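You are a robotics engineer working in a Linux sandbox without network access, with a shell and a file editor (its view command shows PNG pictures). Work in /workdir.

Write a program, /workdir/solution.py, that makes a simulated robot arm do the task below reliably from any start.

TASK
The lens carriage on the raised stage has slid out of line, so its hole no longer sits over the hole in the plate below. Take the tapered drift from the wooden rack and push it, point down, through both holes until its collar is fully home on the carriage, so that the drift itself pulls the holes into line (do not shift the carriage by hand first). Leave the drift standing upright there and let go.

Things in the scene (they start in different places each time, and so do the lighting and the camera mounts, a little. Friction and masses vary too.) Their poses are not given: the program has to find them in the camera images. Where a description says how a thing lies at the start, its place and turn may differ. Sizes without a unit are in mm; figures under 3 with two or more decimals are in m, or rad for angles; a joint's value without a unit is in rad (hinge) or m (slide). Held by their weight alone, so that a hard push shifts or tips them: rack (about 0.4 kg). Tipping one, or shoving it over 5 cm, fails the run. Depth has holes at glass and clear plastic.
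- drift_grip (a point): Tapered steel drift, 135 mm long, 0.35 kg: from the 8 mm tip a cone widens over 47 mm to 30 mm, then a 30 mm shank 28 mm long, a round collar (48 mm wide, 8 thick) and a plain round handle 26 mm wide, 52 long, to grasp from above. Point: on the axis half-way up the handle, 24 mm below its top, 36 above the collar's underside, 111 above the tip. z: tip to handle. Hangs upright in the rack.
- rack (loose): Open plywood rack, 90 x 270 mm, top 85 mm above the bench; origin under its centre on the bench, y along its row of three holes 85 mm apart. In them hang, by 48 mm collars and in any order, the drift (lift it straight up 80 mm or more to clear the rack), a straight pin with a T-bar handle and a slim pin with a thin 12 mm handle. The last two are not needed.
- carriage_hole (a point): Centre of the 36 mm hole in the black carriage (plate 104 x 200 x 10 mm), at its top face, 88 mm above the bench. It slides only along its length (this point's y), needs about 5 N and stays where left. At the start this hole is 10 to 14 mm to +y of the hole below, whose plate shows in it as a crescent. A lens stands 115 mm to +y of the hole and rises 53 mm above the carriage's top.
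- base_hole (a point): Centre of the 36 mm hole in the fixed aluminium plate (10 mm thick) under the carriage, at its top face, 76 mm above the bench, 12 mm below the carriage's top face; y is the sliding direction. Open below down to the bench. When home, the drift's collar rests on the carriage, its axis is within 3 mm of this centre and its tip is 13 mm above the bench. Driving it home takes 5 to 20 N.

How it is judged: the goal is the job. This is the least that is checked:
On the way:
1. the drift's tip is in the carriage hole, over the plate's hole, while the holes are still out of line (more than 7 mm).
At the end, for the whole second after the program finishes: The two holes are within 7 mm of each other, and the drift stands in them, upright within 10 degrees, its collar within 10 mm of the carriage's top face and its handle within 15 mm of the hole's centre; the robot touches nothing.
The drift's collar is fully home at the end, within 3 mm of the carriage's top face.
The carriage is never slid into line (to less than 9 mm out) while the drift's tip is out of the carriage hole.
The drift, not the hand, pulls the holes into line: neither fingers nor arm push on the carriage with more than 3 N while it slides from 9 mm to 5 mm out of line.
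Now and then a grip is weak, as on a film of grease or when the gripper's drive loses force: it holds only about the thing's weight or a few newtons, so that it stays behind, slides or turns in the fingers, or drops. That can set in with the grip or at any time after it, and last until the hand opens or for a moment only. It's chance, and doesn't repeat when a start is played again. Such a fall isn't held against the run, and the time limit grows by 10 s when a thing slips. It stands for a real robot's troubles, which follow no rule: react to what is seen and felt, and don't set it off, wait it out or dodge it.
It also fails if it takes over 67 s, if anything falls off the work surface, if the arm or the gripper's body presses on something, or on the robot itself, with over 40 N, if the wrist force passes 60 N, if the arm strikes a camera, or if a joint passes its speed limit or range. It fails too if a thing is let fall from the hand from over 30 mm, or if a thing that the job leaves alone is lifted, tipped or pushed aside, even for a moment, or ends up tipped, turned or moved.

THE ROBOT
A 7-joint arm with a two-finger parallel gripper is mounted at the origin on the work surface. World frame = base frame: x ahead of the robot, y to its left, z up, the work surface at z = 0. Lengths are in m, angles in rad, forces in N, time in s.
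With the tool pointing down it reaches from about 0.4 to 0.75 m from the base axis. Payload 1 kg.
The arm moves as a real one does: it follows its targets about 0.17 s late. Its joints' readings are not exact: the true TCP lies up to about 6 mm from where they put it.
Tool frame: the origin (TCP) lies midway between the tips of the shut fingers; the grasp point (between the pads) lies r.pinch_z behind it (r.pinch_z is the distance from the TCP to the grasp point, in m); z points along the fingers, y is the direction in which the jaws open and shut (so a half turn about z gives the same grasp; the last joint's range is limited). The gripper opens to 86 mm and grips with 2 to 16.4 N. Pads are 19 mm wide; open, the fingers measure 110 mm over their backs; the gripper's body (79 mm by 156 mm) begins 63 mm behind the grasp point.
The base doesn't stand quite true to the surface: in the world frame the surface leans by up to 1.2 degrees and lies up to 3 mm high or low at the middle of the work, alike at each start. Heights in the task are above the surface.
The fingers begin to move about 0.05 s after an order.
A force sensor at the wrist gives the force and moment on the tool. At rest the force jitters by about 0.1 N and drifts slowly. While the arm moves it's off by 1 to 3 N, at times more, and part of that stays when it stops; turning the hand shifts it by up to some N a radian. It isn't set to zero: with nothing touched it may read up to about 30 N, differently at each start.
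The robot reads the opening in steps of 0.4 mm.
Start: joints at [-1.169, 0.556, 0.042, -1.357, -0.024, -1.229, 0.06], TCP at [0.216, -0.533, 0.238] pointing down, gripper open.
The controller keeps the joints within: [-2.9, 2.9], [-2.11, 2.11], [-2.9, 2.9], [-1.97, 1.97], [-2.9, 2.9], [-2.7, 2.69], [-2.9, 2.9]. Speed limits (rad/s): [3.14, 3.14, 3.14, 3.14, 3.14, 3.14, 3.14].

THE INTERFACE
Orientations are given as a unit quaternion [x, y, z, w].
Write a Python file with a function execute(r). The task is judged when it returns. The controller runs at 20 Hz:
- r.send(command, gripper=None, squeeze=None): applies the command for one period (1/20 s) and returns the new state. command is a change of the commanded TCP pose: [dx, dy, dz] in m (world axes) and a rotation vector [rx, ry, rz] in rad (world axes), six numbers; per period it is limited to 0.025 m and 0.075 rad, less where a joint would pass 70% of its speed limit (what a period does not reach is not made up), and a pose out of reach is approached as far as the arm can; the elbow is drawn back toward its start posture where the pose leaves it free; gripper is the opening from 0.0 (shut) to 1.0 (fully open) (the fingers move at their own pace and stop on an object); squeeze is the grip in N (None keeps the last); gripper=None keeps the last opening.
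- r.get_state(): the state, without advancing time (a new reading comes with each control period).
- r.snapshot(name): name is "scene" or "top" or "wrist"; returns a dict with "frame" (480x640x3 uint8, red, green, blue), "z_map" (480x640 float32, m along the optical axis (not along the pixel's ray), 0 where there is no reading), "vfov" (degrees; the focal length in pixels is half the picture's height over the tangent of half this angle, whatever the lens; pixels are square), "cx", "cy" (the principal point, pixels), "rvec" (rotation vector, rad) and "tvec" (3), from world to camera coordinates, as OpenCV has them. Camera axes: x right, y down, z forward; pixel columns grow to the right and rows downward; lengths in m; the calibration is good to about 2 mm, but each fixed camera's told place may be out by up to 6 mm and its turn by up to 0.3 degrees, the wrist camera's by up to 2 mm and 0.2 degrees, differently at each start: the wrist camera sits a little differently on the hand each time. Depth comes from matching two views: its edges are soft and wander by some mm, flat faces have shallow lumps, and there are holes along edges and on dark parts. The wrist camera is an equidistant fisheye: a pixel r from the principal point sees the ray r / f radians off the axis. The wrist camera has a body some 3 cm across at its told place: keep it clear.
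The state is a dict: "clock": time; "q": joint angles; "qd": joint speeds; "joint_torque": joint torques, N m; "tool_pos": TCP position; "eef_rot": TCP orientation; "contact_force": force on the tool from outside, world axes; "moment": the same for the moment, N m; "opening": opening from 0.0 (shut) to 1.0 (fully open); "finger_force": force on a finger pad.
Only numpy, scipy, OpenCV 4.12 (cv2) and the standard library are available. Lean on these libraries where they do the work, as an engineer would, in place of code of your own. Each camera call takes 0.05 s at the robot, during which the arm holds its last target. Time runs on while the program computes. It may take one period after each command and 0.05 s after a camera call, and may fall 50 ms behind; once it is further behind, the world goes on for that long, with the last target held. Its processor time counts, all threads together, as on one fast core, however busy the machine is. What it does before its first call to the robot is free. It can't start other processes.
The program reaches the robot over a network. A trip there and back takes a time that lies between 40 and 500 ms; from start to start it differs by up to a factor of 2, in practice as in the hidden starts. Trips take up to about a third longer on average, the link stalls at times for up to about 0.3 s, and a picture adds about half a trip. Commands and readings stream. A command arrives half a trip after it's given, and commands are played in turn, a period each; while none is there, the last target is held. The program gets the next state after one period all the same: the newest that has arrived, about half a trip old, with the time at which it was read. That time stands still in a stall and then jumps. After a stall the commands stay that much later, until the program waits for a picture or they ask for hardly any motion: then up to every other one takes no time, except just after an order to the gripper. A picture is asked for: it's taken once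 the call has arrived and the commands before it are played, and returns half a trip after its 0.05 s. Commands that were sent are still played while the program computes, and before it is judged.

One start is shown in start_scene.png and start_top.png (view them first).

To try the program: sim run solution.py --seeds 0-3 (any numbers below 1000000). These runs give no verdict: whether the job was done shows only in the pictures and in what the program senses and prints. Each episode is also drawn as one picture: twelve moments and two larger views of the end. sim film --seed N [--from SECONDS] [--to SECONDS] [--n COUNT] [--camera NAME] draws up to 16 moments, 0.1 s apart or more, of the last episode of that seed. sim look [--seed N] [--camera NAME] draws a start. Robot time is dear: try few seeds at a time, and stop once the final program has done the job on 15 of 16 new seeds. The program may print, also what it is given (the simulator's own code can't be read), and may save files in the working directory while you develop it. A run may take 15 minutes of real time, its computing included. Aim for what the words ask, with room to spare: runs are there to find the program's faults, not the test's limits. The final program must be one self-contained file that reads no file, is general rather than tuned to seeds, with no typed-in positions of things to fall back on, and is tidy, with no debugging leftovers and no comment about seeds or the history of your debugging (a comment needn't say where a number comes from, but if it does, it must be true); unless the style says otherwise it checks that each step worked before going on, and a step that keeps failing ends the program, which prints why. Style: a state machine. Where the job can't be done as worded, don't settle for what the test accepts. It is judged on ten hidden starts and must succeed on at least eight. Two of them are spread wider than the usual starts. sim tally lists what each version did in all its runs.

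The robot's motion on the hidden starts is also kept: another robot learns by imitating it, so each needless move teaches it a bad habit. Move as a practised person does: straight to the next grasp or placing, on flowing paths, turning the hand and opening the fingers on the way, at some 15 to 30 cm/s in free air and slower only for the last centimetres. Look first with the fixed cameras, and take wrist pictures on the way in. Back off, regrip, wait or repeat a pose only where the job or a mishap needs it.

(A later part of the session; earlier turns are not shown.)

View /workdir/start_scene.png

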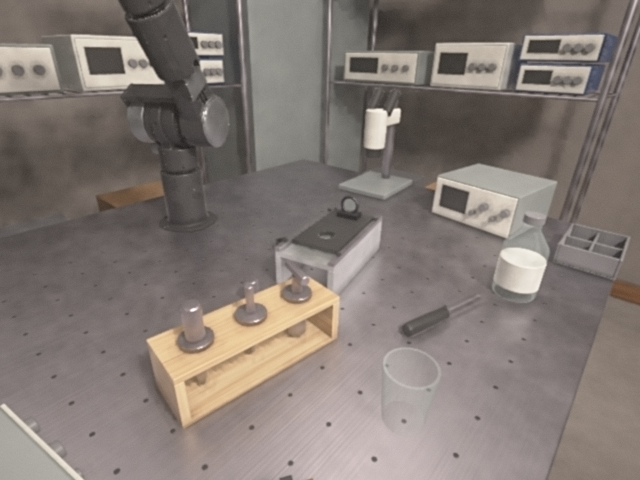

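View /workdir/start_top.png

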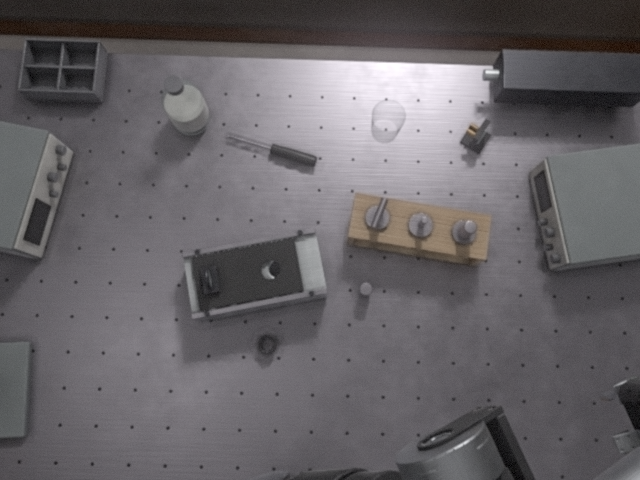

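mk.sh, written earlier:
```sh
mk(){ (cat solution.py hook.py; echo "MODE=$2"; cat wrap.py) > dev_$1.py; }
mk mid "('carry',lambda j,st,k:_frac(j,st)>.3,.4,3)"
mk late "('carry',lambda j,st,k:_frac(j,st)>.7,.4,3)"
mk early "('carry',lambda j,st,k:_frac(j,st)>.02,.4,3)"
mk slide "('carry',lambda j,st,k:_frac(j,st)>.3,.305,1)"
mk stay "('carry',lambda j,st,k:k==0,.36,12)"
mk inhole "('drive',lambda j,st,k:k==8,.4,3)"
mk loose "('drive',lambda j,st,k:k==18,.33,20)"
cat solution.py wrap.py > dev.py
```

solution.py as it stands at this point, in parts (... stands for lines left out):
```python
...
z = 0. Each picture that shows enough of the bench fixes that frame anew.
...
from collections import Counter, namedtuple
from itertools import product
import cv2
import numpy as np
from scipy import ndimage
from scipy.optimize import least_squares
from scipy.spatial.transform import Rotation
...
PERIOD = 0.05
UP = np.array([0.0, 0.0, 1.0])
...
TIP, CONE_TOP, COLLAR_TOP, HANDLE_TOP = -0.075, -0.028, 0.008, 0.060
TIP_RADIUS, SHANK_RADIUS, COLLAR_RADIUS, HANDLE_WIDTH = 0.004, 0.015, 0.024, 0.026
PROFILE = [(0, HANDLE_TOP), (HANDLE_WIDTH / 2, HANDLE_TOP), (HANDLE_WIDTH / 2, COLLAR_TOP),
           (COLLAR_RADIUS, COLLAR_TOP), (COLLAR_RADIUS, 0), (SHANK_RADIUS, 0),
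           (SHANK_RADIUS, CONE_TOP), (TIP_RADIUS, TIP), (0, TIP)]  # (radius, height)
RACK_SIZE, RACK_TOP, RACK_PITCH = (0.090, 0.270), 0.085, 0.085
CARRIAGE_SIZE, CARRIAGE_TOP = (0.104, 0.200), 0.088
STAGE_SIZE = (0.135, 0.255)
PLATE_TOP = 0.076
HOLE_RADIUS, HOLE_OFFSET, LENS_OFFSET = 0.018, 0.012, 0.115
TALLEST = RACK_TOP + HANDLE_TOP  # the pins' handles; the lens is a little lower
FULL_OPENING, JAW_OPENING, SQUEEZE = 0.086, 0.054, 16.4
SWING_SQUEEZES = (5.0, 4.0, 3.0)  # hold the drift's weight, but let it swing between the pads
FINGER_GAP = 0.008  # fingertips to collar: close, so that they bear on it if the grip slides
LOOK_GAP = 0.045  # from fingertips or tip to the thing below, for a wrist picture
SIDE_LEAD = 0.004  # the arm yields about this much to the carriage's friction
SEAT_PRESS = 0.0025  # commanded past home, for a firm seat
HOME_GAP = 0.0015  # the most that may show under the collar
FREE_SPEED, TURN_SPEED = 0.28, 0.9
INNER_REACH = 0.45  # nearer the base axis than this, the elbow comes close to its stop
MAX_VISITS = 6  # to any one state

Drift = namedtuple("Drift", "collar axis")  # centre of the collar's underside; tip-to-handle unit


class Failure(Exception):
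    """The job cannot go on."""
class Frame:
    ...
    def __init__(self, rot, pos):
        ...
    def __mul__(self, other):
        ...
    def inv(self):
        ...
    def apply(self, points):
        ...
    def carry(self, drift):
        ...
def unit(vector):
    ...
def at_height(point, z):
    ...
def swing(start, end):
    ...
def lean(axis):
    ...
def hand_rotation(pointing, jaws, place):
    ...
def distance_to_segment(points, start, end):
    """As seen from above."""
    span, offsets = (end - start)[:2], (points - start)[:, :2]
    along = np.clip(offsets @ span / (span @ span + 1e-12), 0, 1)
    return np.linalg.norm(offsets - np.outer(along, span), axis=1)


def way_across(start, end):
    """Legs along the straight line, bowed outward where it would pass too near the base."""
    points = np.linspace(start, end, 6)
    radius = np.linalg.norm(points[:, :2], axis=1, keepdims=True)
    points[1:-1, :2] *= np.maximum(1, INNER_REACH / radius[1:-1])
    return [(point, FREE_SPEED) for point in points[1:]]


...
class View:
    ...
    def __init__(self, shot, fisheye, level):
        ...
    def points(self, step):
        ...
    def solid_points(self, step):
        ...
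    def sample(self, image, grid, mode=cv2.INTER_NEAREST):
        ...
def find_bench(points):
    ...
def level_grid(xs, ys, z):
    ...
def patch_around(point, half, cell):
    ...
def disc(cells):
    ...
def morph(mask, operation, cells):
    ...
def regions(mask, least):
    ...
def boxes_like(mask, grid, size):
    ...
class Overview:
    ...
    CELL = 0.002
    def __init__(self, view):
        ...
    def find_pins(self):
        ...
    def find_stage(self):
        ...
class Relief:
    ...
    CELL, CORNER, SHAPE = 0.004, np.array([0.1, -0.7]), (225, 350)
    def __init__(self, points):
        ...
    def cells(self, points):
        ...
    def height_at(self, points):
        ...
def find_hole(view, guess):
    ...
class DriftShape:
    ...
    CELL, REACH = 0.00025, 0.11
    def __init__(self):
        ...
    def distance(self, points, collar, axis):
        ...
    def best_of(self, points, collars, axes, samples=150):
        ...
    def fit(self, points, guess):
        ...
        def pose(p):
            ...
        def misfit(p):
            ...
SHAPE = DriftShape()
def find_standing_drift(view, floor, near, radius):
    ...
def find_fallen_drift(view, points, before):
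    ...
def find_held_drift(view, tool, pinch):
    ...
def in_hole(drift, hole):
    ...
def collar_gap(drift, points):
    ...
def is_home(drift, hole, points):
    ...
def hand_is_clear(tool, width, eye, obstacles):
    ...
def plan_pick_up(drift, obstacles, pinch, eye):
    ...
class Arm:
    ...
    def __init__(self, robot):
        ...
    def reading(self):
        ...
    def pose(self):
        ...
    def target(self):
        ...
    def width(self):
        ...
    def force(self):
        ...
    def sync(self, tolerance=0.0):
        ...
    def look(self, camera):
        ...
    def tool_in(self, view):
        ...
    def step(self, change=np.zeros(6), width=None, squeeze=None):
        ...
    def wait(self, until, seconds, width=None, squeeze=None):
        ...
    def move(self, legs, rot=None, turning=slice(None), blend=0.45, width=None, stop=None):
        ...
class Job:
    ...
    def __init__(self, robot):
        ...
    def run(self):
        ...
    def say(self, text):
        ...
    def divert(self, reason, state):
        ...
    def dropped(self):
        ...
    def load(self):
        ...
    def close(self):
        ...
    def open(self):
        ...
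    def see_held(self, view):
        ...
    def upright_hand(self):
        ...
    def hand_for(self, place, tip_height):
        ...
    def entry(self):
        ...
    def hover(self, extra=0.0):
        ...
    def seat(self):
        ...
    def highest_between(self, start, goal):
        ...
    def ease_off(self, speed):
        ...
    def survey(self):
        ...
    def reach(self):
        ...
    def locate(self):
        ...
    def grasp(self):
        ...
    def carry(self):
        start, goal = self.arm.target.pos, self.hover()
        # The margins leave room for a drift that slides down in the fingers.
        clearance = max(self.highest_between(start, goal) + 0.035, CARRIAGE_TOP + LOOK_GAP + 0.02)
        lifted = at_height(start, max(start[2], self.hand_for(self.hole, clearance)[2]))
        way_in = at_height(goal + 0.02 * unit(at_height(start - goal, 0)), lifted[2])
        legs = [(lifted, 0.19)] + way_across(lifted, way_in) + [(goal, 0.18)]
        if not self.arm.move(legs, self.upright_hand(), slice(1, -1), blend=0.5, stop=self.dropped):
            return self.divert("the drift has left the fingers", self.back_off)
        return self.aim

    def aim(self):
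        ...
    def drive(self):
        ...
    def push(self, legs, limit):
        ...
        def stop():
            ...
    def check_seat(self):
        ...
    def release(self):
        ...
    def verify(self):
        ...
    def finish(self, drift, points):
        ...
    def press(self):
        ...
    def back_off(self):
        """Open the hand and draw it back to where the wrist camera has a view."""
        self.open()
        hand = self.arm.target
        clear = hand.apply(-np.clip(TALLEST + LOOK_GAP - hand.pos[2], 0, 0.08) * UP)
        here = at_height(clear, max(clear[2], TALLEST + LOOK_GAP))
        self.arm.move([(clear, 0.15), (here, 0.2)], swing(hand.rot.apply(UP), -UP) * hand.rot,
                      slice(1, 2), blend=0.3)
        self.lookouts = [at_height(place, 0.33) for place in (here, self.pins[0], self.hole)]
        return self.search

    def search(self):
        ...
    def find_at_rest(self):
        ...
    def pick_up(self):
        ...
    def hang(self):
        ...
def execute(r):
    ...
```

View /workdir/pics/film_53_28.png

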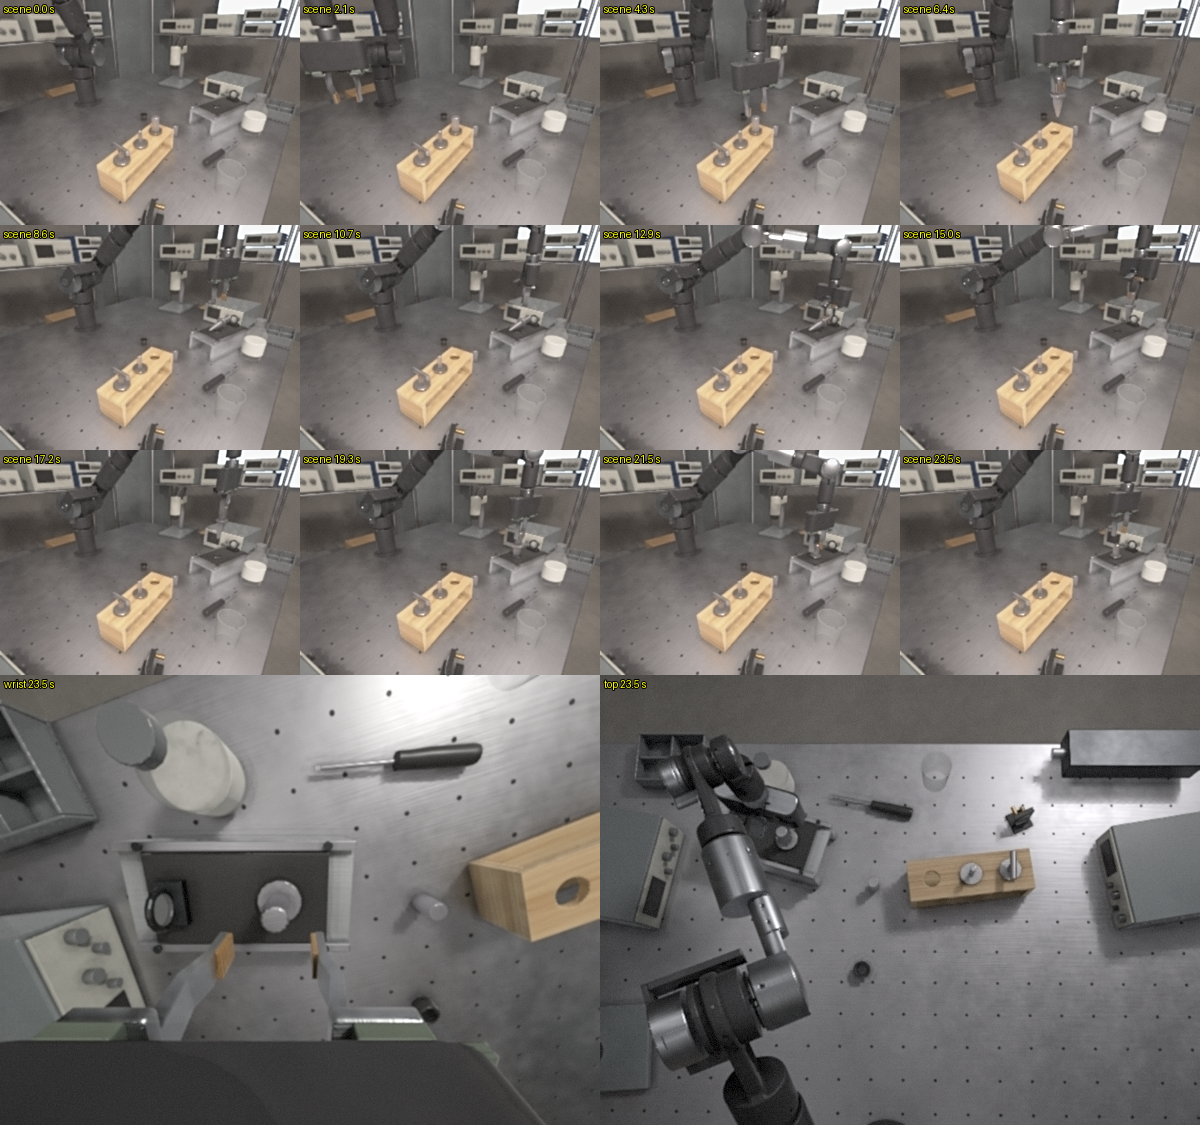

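```bash
cd /workdir; python3 - <<'E'
s=open('solution.py').read()
def rep(a,b,n=1):
    global s
    assert s.count(a)==n,(a,s.count(a))
    s=s.replace(a,b)
rep("INNER_REACH = 0.45  # nearer the base axis than this, the elbow comes close to its stop\n","INNER_REACH, OUTER_REACH = 0.45, 0.73  # in transit, the elbow is neither folded nor stretched\n")
rep('''def way_across(''','''def drawn_in(point):
    return at_height(point * min(1, OUTER_REACH / np.linalg.norm(point[:2])), point[2])


def way_across(''')
rep('''        lifted = at_height(start, max(start[2], self.hand_for(self.hole, clearance)[2]))
        way_in = at_height(goal + 0.02 * unit(at_height(start - goal, 0)), lifted[2])
        legs = [(lifted, 0.19)] + way_across(lifted, way_in) + [(goal, 0.18)]
        if not self.arm.move(legs, self.upright_hand(), slice(1, -1),''','''        height = max(start[2], self.hand_for(self.hole, clearance)[2])
        out, lifted = at_height(start, max(start[2], goal[2])), drawn_in(at_height(start, height))
        way_in = drawn_in(at_height(goal + 0.02 * unit(at_height(start - goal, 0)), height))
        legs = [(out, 0.19), (lifted, 0.19)] + way_across(lifted, way_in) + [(goal, 0.18)]
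        if not self.arm.move(legs, self.upright_hand(), slice(2, -1),''')
rep("[at_height(place, 0.33) for place in","[drawn_in(at_height(place, 0.31)) for place in")
open('solution.py','w').write(s)
E
cat >> p_wedge.py <<'E'
_h=is_home;_n=[]
def is_home(*a):
    _n.append(1);return len(_n)>1 and _h(*a)
E
. ./mk.sh; sim run dev_pw.py --seeds 29 | grep -Ev 'survey|drawn'; awk 'length>110{print FNR": "length}' solution.py; python3 -m pyflakes solution.py 2>&1 | head -3; cat solution.py
```

```text
seed 29: ran (20.72 s, 0.42 s of it while the program computed)
  peaks (forces smoothed over 0.04 s; joint_speed as a share of its limit): {'wrist_N': 13.44, 'joint_speed': 0.27}
  printed:
      0.5 s  reach
      2.4 s  locate
      2.7 s  grasp
       grasp Drift(collar=array([ 0.48285342, -0.35456146,  0.08482264]), axis=array([-0.00588622,  0.00930986,  0.99993934])) 0.6311019832251201
      4.0 s  carry
      7.7 s  aim
      7.9 s  drive
    INJECT wedge
     10.3 s  back_off
     11.1 s  search
     12.9 s  grasp
       grasp Drift(collar=array([0.42537033, 0.2186882 , 0.11046382]), axis=array([0.37088044, 0.31236892, 0.87457038])) 29.005828560963213
     15.1 s  press
     17.6 s  check_seat
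     17.8 s  release
     19.1 s  verify
     19.4 s  done: collar -0.2 mm from the carriage, drift leaning 0.3 degrees
    data/r_224392_13228.pkl
1 run
"""Take the tapered drift from its rack and drive it through the carriage and the plate below.

Positions are kept in a level frame: the world frame tipped and shifted so that the bench is
z = 0. Each picture that shows enough of the bench fixes that frame anew.
"""
from collections import Counter, namedtuple
from itertools import product

import cv2
import numpy as np
from scipy import ndimage
from scipy.optimize import least_squares
from scipy.spatial.transform import Rotation

cv2.setNumThreads(1)

PERIOD = 0.05
UP = np.array([0.0, 0.0, 1.0])

# The drift, measured along its axis from the collar's underside.
TIP, CONE_TOP, COLLAR_TOP, HANDLE_TOP = -0.075, -0.028, 0.008, 0.060
TIP_RADIUS, SHANK_RADIUS, COLLAR_RADIUS, HANDLE_WIDTH = 0.004, 0.015, 0.024, 0.026
PROFILE = [(0, HANDLE_TOP), (HANDLE_WIDTH / 2, HANDLE_TOP), (HANDLE_WIDTH / 2, COLLAR_TOP),
           (COLLAR_RADIUS, COLLAR_TOP), (COLLAR_RADIUS, 0), (SHANK_RADIUS, 0),
           (SHANK_RADIUS, CONE_TOP), (TIP_RADIUS, TIP), (0, TIP)]  # (radius, height)

RACK_SIZE, RACK_TOP, RACK_PITCH = (0.090, 0.270), 0.085, 0.085
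CARRIAGE_SIZE, CARRIAGE_TOP = (0.104, 0.200), 0.088
STAGE_SIZE = (0.135, 0.255)
PLATE_TOP = 0.076
HOLE_RADIUS, HOLE_OFFSET, LENS_OFFSET = 0.018, 0.012, 0.115
TALLEST = RACK_TOP + HANDLE_TOP  # the pins' handles; the lens is a little lower

FULL_OPENING, JAW_OPENING, SQUEEZE = 0.086, 0.054, 16.4
SWING_SQUEEZES = (5.0, 4.0, 3.0)  # hold the drift's weight, but let it swing between the pads
FINGER_GAP = 0.008  # fingertips to collar: close, so that they bear on it if the grip slides
LOOK_GAP = 0.045  # from fingertips or tip to the thing below, for a wrist picture
SIDE_LEAD = 0.004  # the arm yields about this much to the carriage's friction
SEAT_PRESS = 0.0025  # commanded past home, for a firm seat
HOME_GAP = 0.0015  # the most that may show under the collar
FREE_SPEED, TURN_SPEED = 0.28, 0.9
INNER_REACH, OUTER_REACH = 0.45, 0.73  # in transit, the elbow is neither folded nor stretched
MAX_VISITS = 6  # to any one state

Drift = namedtuple("Drift", "collar axis")  # centre of the collar's underside; tip-to-handle unit


class Failure(Exception):
    """The job cannot go on."""


class Frame:
    """A pose: turns points given in its own axes into its parent's."""

    def __init__(self, rot, pos):
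        self.rot, self.pos = rot, np.asarray(pos, float)

    def __mul__(self, other):
        return Frame(self.rot * other.rot, self.apply(other.pos))

    def inv(self):
        return Frame(self.rot.inv(), -self.rot.inv().apply(self.pos))

    def apply(self, points):
        return points @ self.rot.as_matrix().T + self.pos

    def carry(self, drift):
        return Drift(self.apply(drift.collar), self.rot.apply(drift.axis))


def unit(vector):
    return vector / np.linalg.norm(vector)


def at_height(point, z):
    return np.array([point[0], point[1], z])


def swing(start, end):
    """The smallest rotation that takes one direction to another."""
    return Rotation.align_vectors([end], [start])[0]


def lean(axis):
    return np.degrees(np.arccos(np.clip(axis[2], -1, 1)))


def hand_rotation(pointing, jaws, place):
    """Fingers along `pointing`, jaws along either sense of `jaws`, camera facing from the base."""
    y = unit(jaws - pointing * (jaws @ pointing))
    if np.cross(y, pointing)[:2] @ place[:2] < 0:
        y = -y
    return Rotation.from_matrix(np.c_[np.cross(y, pointing), y, pointing])


def distance_to_segment(points, start, end):
    """As seen from above."""
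    span, offsets = (end - start)[:2], (points - start)[:, :2]
    along = np.clip(offsets @ span / (span @ span + 1e-12), 0, 1)
    return np.linalg.norm(offsets - np.outer(along, span), axis=1)


def drawn_in(point):
    return at_height(point * min(1, OUTER_REACH / np.linalg.norm(point[:2])), point[2])


def way_across(start, end):
    """Legs along the straight line, bowed outward where it would pass too near the base."""
    points = np.linspace(start, end, 6)
    radius = np.linalg.norm(points[:, :2], axis=1, keepdims=True)
    points[1:-1, :2] *= np.maximum(1, INNER_REACH / radius[1:-1])
    return [(point, FREE_SPEED) for point in points[1:]]


# ---------------------------------------------------------------------------------- pictures

class View:
    """One picture and its point cloud, in the level frame of the bench that it shows."""

    def __init__(self, shot, fisheye, level):
        self.rgb, self.fisheye = shot["frame"], fisheye
        depth = np.where(shot["z_map"] > 0, shot["z_map"], np.nan)
        self.focal = depth.shape[0] / 2 / np.tan(np.radians(shot["vfov"]) / 2)
        self.centre = np.array([shot["cx"], shot["cy"]])
        rows, cols = np.indices(depth.shape, np.float32)
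        x, y = (cols - shot["cx"]) / self.focal, (rows - shot["cy"]) / self.focal
        reach = depth
        if fisheye:
            angle = np.maximum(np.hypot(x, y), 1e-6)
            reach = depth * np.tan(angle) / angle
        local = np.dstack([x * reach, y * reach, depth])
        in_world = Frame(Rotation.from_rotvec(shot["rvec"]), shot["tvec"]).inv()
        self.level = find_bench(in_world.apply(local[::6, ::6].reshape(-1, 3))) or level
        self.camera = self.level.inv() * in_world
        self.cloud = self.camera.apply(local)

    def points(self, step):
        points = self.cloud[::step, ::step].reshape(-1, 3)
        return points[np.isfinite(points[:, 2])]

    def solid_points(self, step):
        """The points, less those smeared along the ray at an edge in depth."""
        z = self.cloud[..., 2].astype(np.float32)
        kernel = np.ones((5, 5))
        spread = cv2.dilate(np.nan_to_num(z, nan=-1), kernel) - cv2.erode(np.nan_to_num(z, nan=1), kernel)
        return self.cloud[::step, ::step][((spread < 0.02) & np.isfinite(z))[::step, ::step]]

    def sample(self, image, grid, mode=cv2.INTER_NEAREST):
        """What the image shows in the direction of each grid point."""
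        p = self.camera.inv().apply(grid)
        off_axis = np.maximum(np.hypot(p[..., 0], p[..., 1]), 1e-9)
        scale = np.arctan2(off_axis, p[..., 2]) / off_axis if self.fisheye else 1 / p[..., 2]
        pixels = (self.centre + self.focal * p[..., :2] * scale[..., None]).astype(np.float32)
        return cv2.remap(np.ascontiguousarray(image, np.float32), pixels, None, mode,
                         borderValue=(np.nan,) * 3)


def find_bench(points):
    """The level frame, from a robust plane fit; None if too little bench is seen."""
    points = points[np.abs(points[:, 2]) < 0.03]
    if len(points) < 500:
        return None
    design = np.c_[points[:, :2], np.ones(len(points))]
    plane = np.array([0, 0, np.median(points[:, 2])])
    for tolerance in (0.015, 0.008, 0.005, 0.004):
        near = np.abs(points[:, 2] - design @ plane) < tolerance
        plane = np.linalg.lstsq(design[near], points[near, 2], rcond=None)[0]
    return Frame(swing(UP, unit(np.r_[-plane[:2], 1])), plane[2] * UP)


def level_grid(xs, ys, z):
    x, y = np.meshgrid(xs, ys, indexing="ij")
    return np.dstack([x, y, np.full_like(x, z)])


def patch_around(point, half, cell):
    offsets = np.arange(-half, half + cell / 2, cell)
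    return level_grid(point[0] + offsets, point[1] + offsets, point[2])


def disc(cells):
    """A round kernel of the given radius."""
    offsets = np.arange(-int(cells), int(cells) + 1)
    return (np.hypot(*np.meshgrid(offsets, offsets)) <= cells).astype(np.uint8)


def morph(mask, operation, cells):
    return cv2.morphologyEx(mask.astype(np.uint8), operation, disc(cells)) > 0


def regions(mask, least):
    count, labels, stats, _ = cv2.connectedComponentsWithStats(mask.astype(np.uint8))
    return [labels == k for k in range(1, count) if stats[k, cv2.CC_STAT_AREA] >= least]


def boxes_like(mask, grid, size):
    """(misfit, centre, long direction) of each region of the mask that has about this size."""
    found = []
    for region in regions(mask, 1000):
        centre, sides, angle = cv2.minAreaRect(grid[region][:, :2].astype(np.float32))
        angle = np.radians(angle + (90 if sides[1] > sides[0] else 0))
        misfit = np.abs(np.sort(sides) - size).max()
        if misfit < 0.035:
            found.append((misfit, at_height(centre, grid[0, 0, 2]),
                          np.array([np.cos(angle), np.sin(angle), 0])))
    return sorted(found, key=lambda box: box[0])


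class Overview:
    """The arm's working area in the top picture, resampled at the height of the rack's top."""

    CELL = 0.002

    def __init__(self, view):
        self.view = view
        self.grid = level_grid(np.arange(0.24, 0.88, self.CELL), np.arange(-0.6, 0.6, self.CELL),
                               RACK_TOP)
        self.raw_height = view.sample(view.cloud[..., 2], self.grid)
        nearest = ndimage.distance_transform_edt(np.isnan(self.raw_height), return_distances=False,
                                                 return_indices=True)
        self.height = self.raw_height[tuple(nearest)]
        bench_colour = np.median(view.rgb[np.abs(view.cloud[..., 2]) < 0.005][::20], axis=0)
        colour = np.nan_to_num(view.sample(view.rgb, self.grid, cv2.INTER_LINEAR)) / bench_colour
        colour = cv2.GaussianBlur(colour, (0, 0), 0.8)
        self.brightness = colour.mean(axis=2)
        warmth = (colour[..., 0] - colour[..., 2]) / (self.brightness + 0.05)
        warmth[self.height < 0.06] = 0
        # The warmest 80 square centimetres of raised surface are taken for the rack's top.
        wood = warmth > 0.62 * np.sort(warmth, axis=None)[-round(0.008 / self.CELL ** 2)]
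        self.wood = morph(morph(wood, cv2.MORPH_OPEN, 1), cv2.MORPH_CLOSE, 15)  # bridges the collars

    def find_pins(self):
        """The rack's three holes, the drift's first; None if they are not made out."""
        racks = boxes_like(self.wood, self.grid, RACK_SIZE)
        if not racks:
            return None
        _, centre, row = racks[0]
        points = self.view.points(1)
        points = points[(points[:, 2] > RACK_TOP + 0.022) & (points[:, 2] < TALLEST + 0.02)]
        pins = []
        for slot in (centre + k * RACK_PITCH * row for k in (-1, 0, 1)):
            handle = points[np.linalg.norm((points - slot)[:, :2], axis=1) < RACK_PITCH / 2, :2]
            length = np.linalg.eigvalsh(np.cov(handle.T))[1] if len(handle) > 5 else 0
            pins.append((length, len(handle), slot))
        *round_pins, t_bar = sorted(pins, key=lambda pin: pin[0])
        slim, drift = sorted(round_pins, key=lambda pin: pin[1])
        return [drift[2], slim[2], t_bar[2]]

    def find_stage(self):
        """The carriage's hole and its sliding direction (toward the lens), or None."""
        plateau = (self.height > 0.06) & (self.height < 0.105) & ~morph(self.wood, cv2.MORPH_DILATE, 4)
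        plateau = morph(ndimage.binary_fill_holes(morph(plateau, cv2.MORPH_CLOSE, 2)), cv2.MORPH_OPEN, 10)
        grey = np.clip(self.brightness * 128, 0, 255).astype(np.uint8)
        dark = np.zeros_like(plateau)
        for region in regions(plateau, 3000):
            dark |= region & (grey <= cv2.threshold(grey[region], 0, 255, cv2.THRESH_OTSU)[0])
        dark = morph(ndimage.binary_fill_holes(dark), cv2.MORPH_OPEN, 8)
        sunk = ndimage.uniform_filter(np.where(np.isnan(self.raw_height), 0.5,
                                               self.raw_height < CARRIAGE_TOP - 0.015), 9)
        for _, centre, length in (boxes_like(dark, self.grid, CARRIAGE_SIZE)
                                  + boxes_like(plateau, self.grid, STAGE_SIZE)):
            along = (self.grid - centre) @ length
            across = (self.grid - centre) @ np.cross(UP, length)
            score = np.where((np.abs(along) < 0.06) & (np.abs(across) < 0.015), sunk, 0)
            if score.max() > 0.4:
                hole = self.grid[score > 0.8 * score.max()].mean(axis=0)
                return at_height(hole, CARRIAGE_TOP), length * np.sign((centre - hole) @ length)
        return None


class Relief:
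    """How high things stood on the bench at the start, grown a little to cover camera errors."""

    CELL, CORNER, SHAPE = 0.004, np.array([0.1, -0.7]), (225, 350)

    def __init__(self, points):
        top = np.zeros(self.SHAPE, np.float32)
        np.maximum.at(top, self.cells(points), points[:, 2])
        self.top = cv2.dilate(top, disc(2))

    def cells(self, points):
        index = ((points[:, :2] - self.CORNER) / self.CELL).astype(int)
        return tuple(np.clip(index, 0, np.array(self.SHAPE) - 1).T)

    def height_at(self, points):
        return self.top[self.cells(points)]


def find_hole(view, guess):
    """Centre of the carriage's hole in a wrist picture, or None."""
    cell = 0.0005
    grid = patch_around(guess, 0.045, cell)
    rise = view.sample(view.cloud[..., 2], grid) - CARRIAGE_TOP
    hidden = morph(rise > 0.008, cv2.MORPH_DILATE, 4)
    sunk, flat = (rise < -0.005) & ~hidden, (np.abs(rise) < 0.005) & ~hidden
    kernel = disc(HOLE_RADIUS / cell).astype(np.float32)
    score = cv2.filter2D(sunk.astype(np.float32) - flat, -1, kernel / kernel.sum(),
                         borderType=cv2.BORDER_CONSTANT)
    score[np.linalg.norm(grid - guess, axis=2) > 0.025] = -1
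    if score.max() < 0.3:
        return None
    return grid[score > score.max() - 0.02].mean(axis=0)


# --------------------------------------------------------------------------- the drift's shape

class DriftShape:
    """Signed distance to the drift's surface, tabulated over radius and height."""

    CELL, REACH = 0.00025, 0.11

    def __init__(self):
        outline = np.array(PROFILE + [(-r, h) for r, h in reversed(PROFILE)])
        inside = np.zeros((round(2 * self.REACH / self.CELL),) * 2, np.uint8)
        cv2.fillPoly(inside, [np.round((outline + self.REACH) / self.CELL).astype(np.int32)], 1)
        self.table = self.CELL * (ndimage.distance_transform_edt(1 - inside)
                                  - ndimage.distance_transform_edt(inside))

    def distance(self, points, collar, axis):
        """For one pose, or for a stack of poses (then one row per pose)."""
        offsets = points - collar[..., None, :]
< truncated lines 344-623 >
...m.width < HANDLE_WIDTH - 0.006

    def load(self):
        return self.arm.force - self.free_force

    def close(self):
        """Shut the fingers; True if they hold the handle firmly."""
        arm = self.arm
        self.free_force, self.sliding, self.presses = arm.force, False, 0
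        arm.wait(lambda: arm.state["finger_force"] > 0.8 * SQUEEZE or self.dropped(), 1.3,
                 width=0.0, squeeze=SQUEEZE)
        return abs(arm.width - HANDLE_WIDTH) < 0.003 and arm.state["finger_force"] > 0.6 * SQUEEZE

    def open(self):
        if not self.arm.wait(lambda: self.arm.width > HANDLE_WIDTH + 0.004, 2.0, JAW_OPENING):
            raise Failure("the fingers do not open")

    def see_held(self, view):
        """Update the drift's place in the hand from a wrist picture; False if it isn't seen."""
        tool = self.arm.tool_in(view)
        held = None if self.dropped() else find_held_drift(view, tool, self.pinch)
        if held is not None:
            moved = np.linalg.norm(held.collar - self.held.collar)
            if moved > 0.005:
                self.say(f"  the drift has moved {moved * 1000:.0f} mm in the fingers")
            self.held, self.drift = held, tool.carry(held)
        return held is not None

    def upright_hand(self):
        """The hand's rotation that stands the held drift upright, jaws along the slide."""
        rot = hand_rotation(-UP, self.slide, self.hole)
        return swing(rot.apply(self.held.axis), UP) * rot

    def hand_for(self, place, tip_height):
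        """The TCP's position that puts the upright drift's tip over `place` at this height."""
        return at_height(place, tip_height - TIP) - self.upright_hand().apply(self.held.collar)

    def entry(self):
        """A point in the gap that the two holes leave open."""
        plate_hole = self.hole - HOLE_OFFSET * self.slide if self.plate_hole is None else self.plate_hole
        return plate_hole + (self.hole - plate_hole) / 3

    def hover(self, extra=0.0):
        """Where the TCP waits over the hole: drawn back so that the collar doesn't hide it."""
        back = 0.006 + 0.8 * max(self.held.collar[2] - COLLAR_TOP - FINGER_GAP, 0) + extra
        return self.hand_for(self.entry(), CARRIAGE_TOP + LOOK_GAP) - self.upright_hand().apply([back, 0, 0])

    def seat(self):
        return self.plate_hole - SIDE_LEAD * self.slide

    def highest_between(self, start, goal):
        """The top of whatever stands near this line. Seen from above, thin things look too low."""
        lens = self.hole + LENS_OFFSET * self.slide
        thin = [at_height(place, TALLEST) for place in self.pins[1:] + [lens]]
        others = np.linalg.norm((self.scenery - self.pins[0])[:, :2], axis=1) > 0.04
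        things = np.vstack([self.scenery[others], thin])
        return things[distance_to_segment(things, start, goal) < 0.08, 2].max(initial=0)

    def ease_off(self, speed):
        """Take the commanded pose back to where the hand is, and a little on along the load."""
        give = np.clip(self.load() / [3000, 3000, 8000], -0.003, 0.003)
        self.arm.move([(self.arm.pose.pos + give, speed)], blend=PERIOD)

    # The usual run

    def survey(self):
        overview = Overview(self.arm.look("top"))
        self.pins, stage = overview.find_pins(), overview.find_stage()
        if self.pins is None or stage is None:
            return self.divert("rack or stage not made out from above", self.survey)
        self.hole, self.slide = stage
        points = overview.view.points(1)
        self.scenery = points[(points[:, 2] > 0.008) & (points[:, 2] < 0.19)]  # higher is the arm
        return self.reach

    def reach(self):
        start, over = self.arm.target.pos, at_height(self.pins[0], TALLEST + LOOK_GAP)
        way_in = over + 0.04 * unit(at_height(start - over, 0)) + 0.015 * UP
        self.arm.move(way_across(start, way_in) + [(over, 0.15)],
                      hand_rotation(-UP, self.slide, self.hole), slice(-1), width=JAW_OPENING)
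        return self.locate

    def locate(self):
        view = self.arm.look("wrist")
        self.arm.sync()
        self.drift = find_standing_drift(view, RACK_TOP, self.pins[0], 2.3 * RACK_PITCH)
        if self.drift is None:
            return self.divert("no drift seen in the rack", self.locate)
        # The top camera's error is much the same for everything that it saw.
        self.pins.sort(key=lambda pin: np.linalg.norm(pin - self.drift.collar))
        error = at_height(self.drift.collar - self.pins[0], 0)
        self.pins = [pin + error for pin in self.pins]
        self.hole, self.scenery = self.hole + error, self.scenery + error
        return self.grasp

    def grasp(self):
        """Take the standing drift by its handle, from above."""
        collar, axis = self.drift.collar, UP if lean(self.drift.axis) < 3 else self.drift.axis
        rot = hand_rotation(-axis, self.slide, self.hole)
        grip = collar + (COLLAR_TOP + FINGER_GAP) * axis
        above = collar + (HANDLE_TOP + 0.012) * axis
        legs = [(above, 0.15), (grip + 0.012 * axis, 0.15), (grip, 0.07)]
        if np.linalg.norm((above - self.arm.target.pos)[:2]) > 0.04:
            legs.insert(0, (above + 0.03 * axis, 0.2))
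        self.arm.move(legs, rot, slice(1), blend=0.3)
        if not self.close():
            return self.divert("no firm grip on the handle", self.back_off)
        self.arm.sync()
        self.held = Frame(rot, grip).inv().carry(Drift(collar, axis))
        return self.press if in_hole(self.drift, self.hole) else self.carry

    def carry(self):
        start, goal = self.arm.target.pos, self.hover()
        # The margins leave room for a drift that slides down in the fingers.
        clearance = max(self.highest_between(start, goal) + 0.035, CARRIAGE_TOP + LOOK_GAP + 0.02)
        height = max(start[2], self.hand_for(self.hole, clearance)[2])
        out, lifted = at_height(start, max(start[2], goal[2])), drawn_in(at_height(start, height))
        way_in = drawn_in(at_height(goal + 0.02 * unit(at_height(start - goal, 0)), height))
        legs = [(out, 0.19), (lifted, 0.19)] + way_across(lifted, way_in) + [(goal, 0.18)]
        if not self.arm.move(legs, self.upright_hand(), slice(2, -1), blend=0.5, stop=self.dropped):
            return self.divert("the drift has left the fingers", self.back_off)
        return self.aim

    def aim(self):
        view = self.arm.look("wrist")
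        self.arm.sync(tolerance=0.009)  # the way here may have been cut short by a joint's limit
        if not self.see_held(view):
            if self.dropped():
                return self.divert("the drift has left the fingers", self.back_off)
            return self.divert("the drift is not made out in the hand", self.aim)
        hole = find_hole(view, self.hole)
        if hole is None:
            self.arm.move([(self.hover(extra=0.02), 0.15)], self.upright_hand(), blend=0.3)
            return self.divert("the hole is not made out", self.aim)
        self.hole, self.free_force = hole, self.arm.force
        if self.plate_hole is None:
            self.plate_hole = hole - HOLE_OFFSET * self.slide
        return self.drive

    def drive(self):
        """Tip through the gap, then down the plate hole's axis: the cone draws the carriage in."""
        home = CARRIAGE_TOP + TIP
        legs = [(self.hand_for(self.entry(), CARRIAGE_TOP + 0.012), 0.13),
                (self.hand_for(self.entry(), CARRIAGE_TOP - 0.005), 0.07),
                (self.hand_for(self.seat(), CARRIAGE_TOP - 0.05), 0.045),
                (self.hand_for(self.seat(), home + 0.004), 0.045),
                (self.hand_for(self.seat(), home - SEAT_PRESS), 0.03)]
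        return self.push(legs, limit=11)

    def push(self, legs, limit):
        """Push the drift down the legs, but recoil at once from a load over `limit` or a lost grip."""
        def stop():
            return self.dropped() or self.load()[2] > limit or np.linalg.norm(self.load()[:2]) > 20

        if not self.arm.move(legs, self.upright_hand(), slice(1), blend=0.25, stop=stop):
            self.ease_off(0.4)
        if self.dropped():
            return self.divert("the drift has left the fingers", self.back_off)
        return self.check_seat

    def check_seat(self):
        before, view = self.held, self.arm.look("wrist")
        if not self.see_held(view):
            return self.divert("the drift is not seen in the hand", self.back_off)
        self.sliding = np.linalg.norm(self.held.collar - before.collar) > 0.002
        if not in_hole(self.drift, self.hole):
            self.arm.move([(self.arm.target.pos + 0.03 * UP, 0.1), (self.hover(), 0.15)],
                          self.upright_hand(), slice(1, 2), blend=0.25)
            return self.divert("the tip has not gone through", self.aim)
        gap = collar_gap(self.drift, view.points(3))
        if gap > HOME_GAP:
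            return self.divert(f"the collar is {gap * 1000:.1f} mm short of home",
                               self.press if self.presses < 2 else self.back_off)
        return self.release

    def release(self):
        self.ease_off(0.06)
        self.open()
        self.arm.move([(at_height(self.arm.target.pos, CARRIAGE_TOP + HANDLE_TOP + LOOK_GAP), 0.2)],
                      blend=0.35)
        return self.verify

    def verify(self):
        view = self.arm.look("wrist")
        drift, points = find_standing_drift(view, CARRIAGE_TOP, self.hole, 0.06), view.points(3)
        if drift is None or not is_home(drift, self.hole, points):
            return self.divert("the drift is not seen standing home", self.back_off)
        return self.finish(drift, points)

    def finish(self, drift, points):
        self.say(f"done: collar {collar_gap(drift, points) * 1000:+.1f} mm from the carriage, "
                 f"drift leaning {lean(drift.axis):.1f} degrees")

    # After a mishap

    def press(self):
        """Straighten the drift in the holes and push on; if it slides, until the fingertips bear."""
        collar, axis = self.drift
        self.presses += 1
        if self.plate_hole is None:
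            # Wedged by the carriage, the drift lies against the plate hole's far side.
            height = (PLATE_TOP - collar[2]) / axis[2]
            radius = np.interp(height, [TIP, CONE_TOP], [TIP_RADIUS, SHANK_RADIUS])
            self.plate_hole = collar + height * axis - (HOLE_RADIUS - radius) * self.slide
        home = self.hand_for(self.seat(), CARRIAGE_TOP + TIP)
        bottom = min(home[2], CARRIAGE_TOP + COLLAR_TOP + 0.001) if self.sliding else home[2]
        tip_height = collar[2] + TIP
        legs = [(self.hand_for(self.plate_hole, tip_height), 0.03),
                (self.hand_for(self.seat(), max(tip_height - 0.01, CARRIAGE_TOP + TIP)), 0.025),
                (at_height(home, bottom - SEAT_PRESS), 0.02)]
        return self.push(legs, limit=24)

    def back_off(self):
        """Open the hand and draw it back to where the wrist camera has a view."""
        self.open()
        hand = self.arm.target
        clear = hand.apply(-np.clip(TALLEST + LOOK_GAP - hand.pos[2], 0, 0.08) * UP)
        here = at_height(clear, max(clear[2], TALLEST + LOOK_GAP))
        self.arm.move([(clear, 0.15), (here, 0.2)], swing(hand.rot.apply(UP), -UP) * hand.rot,
                      slice(1, 2), blend=0.3)
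        self.lookouts = [drawn_in(at_height(place, 0.31)) for place in (here, self.pins[0], self.hole)]
        return self.search

    def search(self):
        seen = self.find_at_rest()
        while seen is None and self.lookouts:
            self.arm.move(way_across(self.arm.target.pos, self.lookouts.pop(0)))
            seen = self.find_at_rest()
        if seen is None:
            raise Failure("the drift is nowhere to be seen")
        self.arm.sync()
        self.drift, points = seen
        if is_home(self.drift, self.hole, points):
            return self.finish(self.drift, points)
        if lean(self.drift.axis) < 30:
            return self.grasp
        obstacles = np.vstack([points, self.scenery[self.scenery[:, 2] > 0.07]])
        self.pick = plan_pick_up(self.drift, obstacles, self.pinch, self.arm.tool_in_camera.inv().pos)
        if self.pick is None:
            raise Failure("the drift lies where the hand cannot take it without striking something")
        return self.pick_up

    def find_at_rest(self):
        """(drift, points around it) once the drift is seen standing or lying still; else None."""
        relief, last = Relief(self.scenery), None
        for _ in range(12):
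            view = self.arm.look("wrist")
            points = view.solid_points(2)
            below_hand = self.arm.tool_in(view).inv().apply(points)[:, 2] > 0.03
            points = points[below_hand & (points[:, 2] > 0.006)]
            drift = (find_standing_drift(view, RACK_TOP, self.pins[0], 0.04)
                     or find_standing_drift(view, CARRIAGE_TOP, self.hole, 0.05))
            if drift:
                return drift, points
            drift = find_fallen_drift(view, points, relief)
            if drift is None and last is None:
                return None
            if drift and last and np.linalg.norm(drift.collar - last.collar) < 0.002:
                return drift, points
            last = drift
        return None

    def pick_up(self):
        tool, width = self.pick
        before = tool.apply(-0.07 * UP)
        above = at_height(before, max(before[2], TALLEST + 0.03))
        self.arm.move([(above, 0.2), (before, 0.18), (tool.apply(-0.015 * UP), 0.12), (tool.pos, 0.06)],
                      tool.rot, slice(1), blend=0.3, width=width)
        if not self.close():
            return self.divert("no firm grip on the fallen drift", self.back_off)
        self.held = tool.inv().carry(self.drift)
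        return self.hang

    def hang(self):
        """Lift with a light grip, so that the drift swings down between the pads."""
        hand = self.arm.target
        tip = self.drift.collar + TIP * self.drift.axis
        top = at_height(hand.pos, max(hand.pos[2] + 0.11, tip[2] + 0.125))
        self.arm.step(squeeze=SWING_SQUEEZES[0])
        self.arm.move([(hand.apply(-0.05 * UP), 0.1), (top, 0.1)],
                      swing(hand.rot.apply(UP), -UP) * hand.rot, slice(1, 2), stop=self.dropped)
        for squeeze in SWING_SQUEEZES:
            self.arm.wait(self.dropped, 0.3, squeeze=squeeze)
            seen = self.see_held(self.arm.look("wrist"))
            if self.dropped():
                return self.divert("the drift has left the fingers", self.back_off)
            if seen and lean(self.drift.axis) < 15:
                break
        if not seen or lean(self.drift.axis) > 35:
            raise Failure("the drift does not hang upright in the fingers")
        self.arm.step(squeeze=SQUEEZE)
        return self.carry


def execute(r):
    try:
        Job(r).run()
    except Failure as failure:
        print("Stopped:", failure)
```

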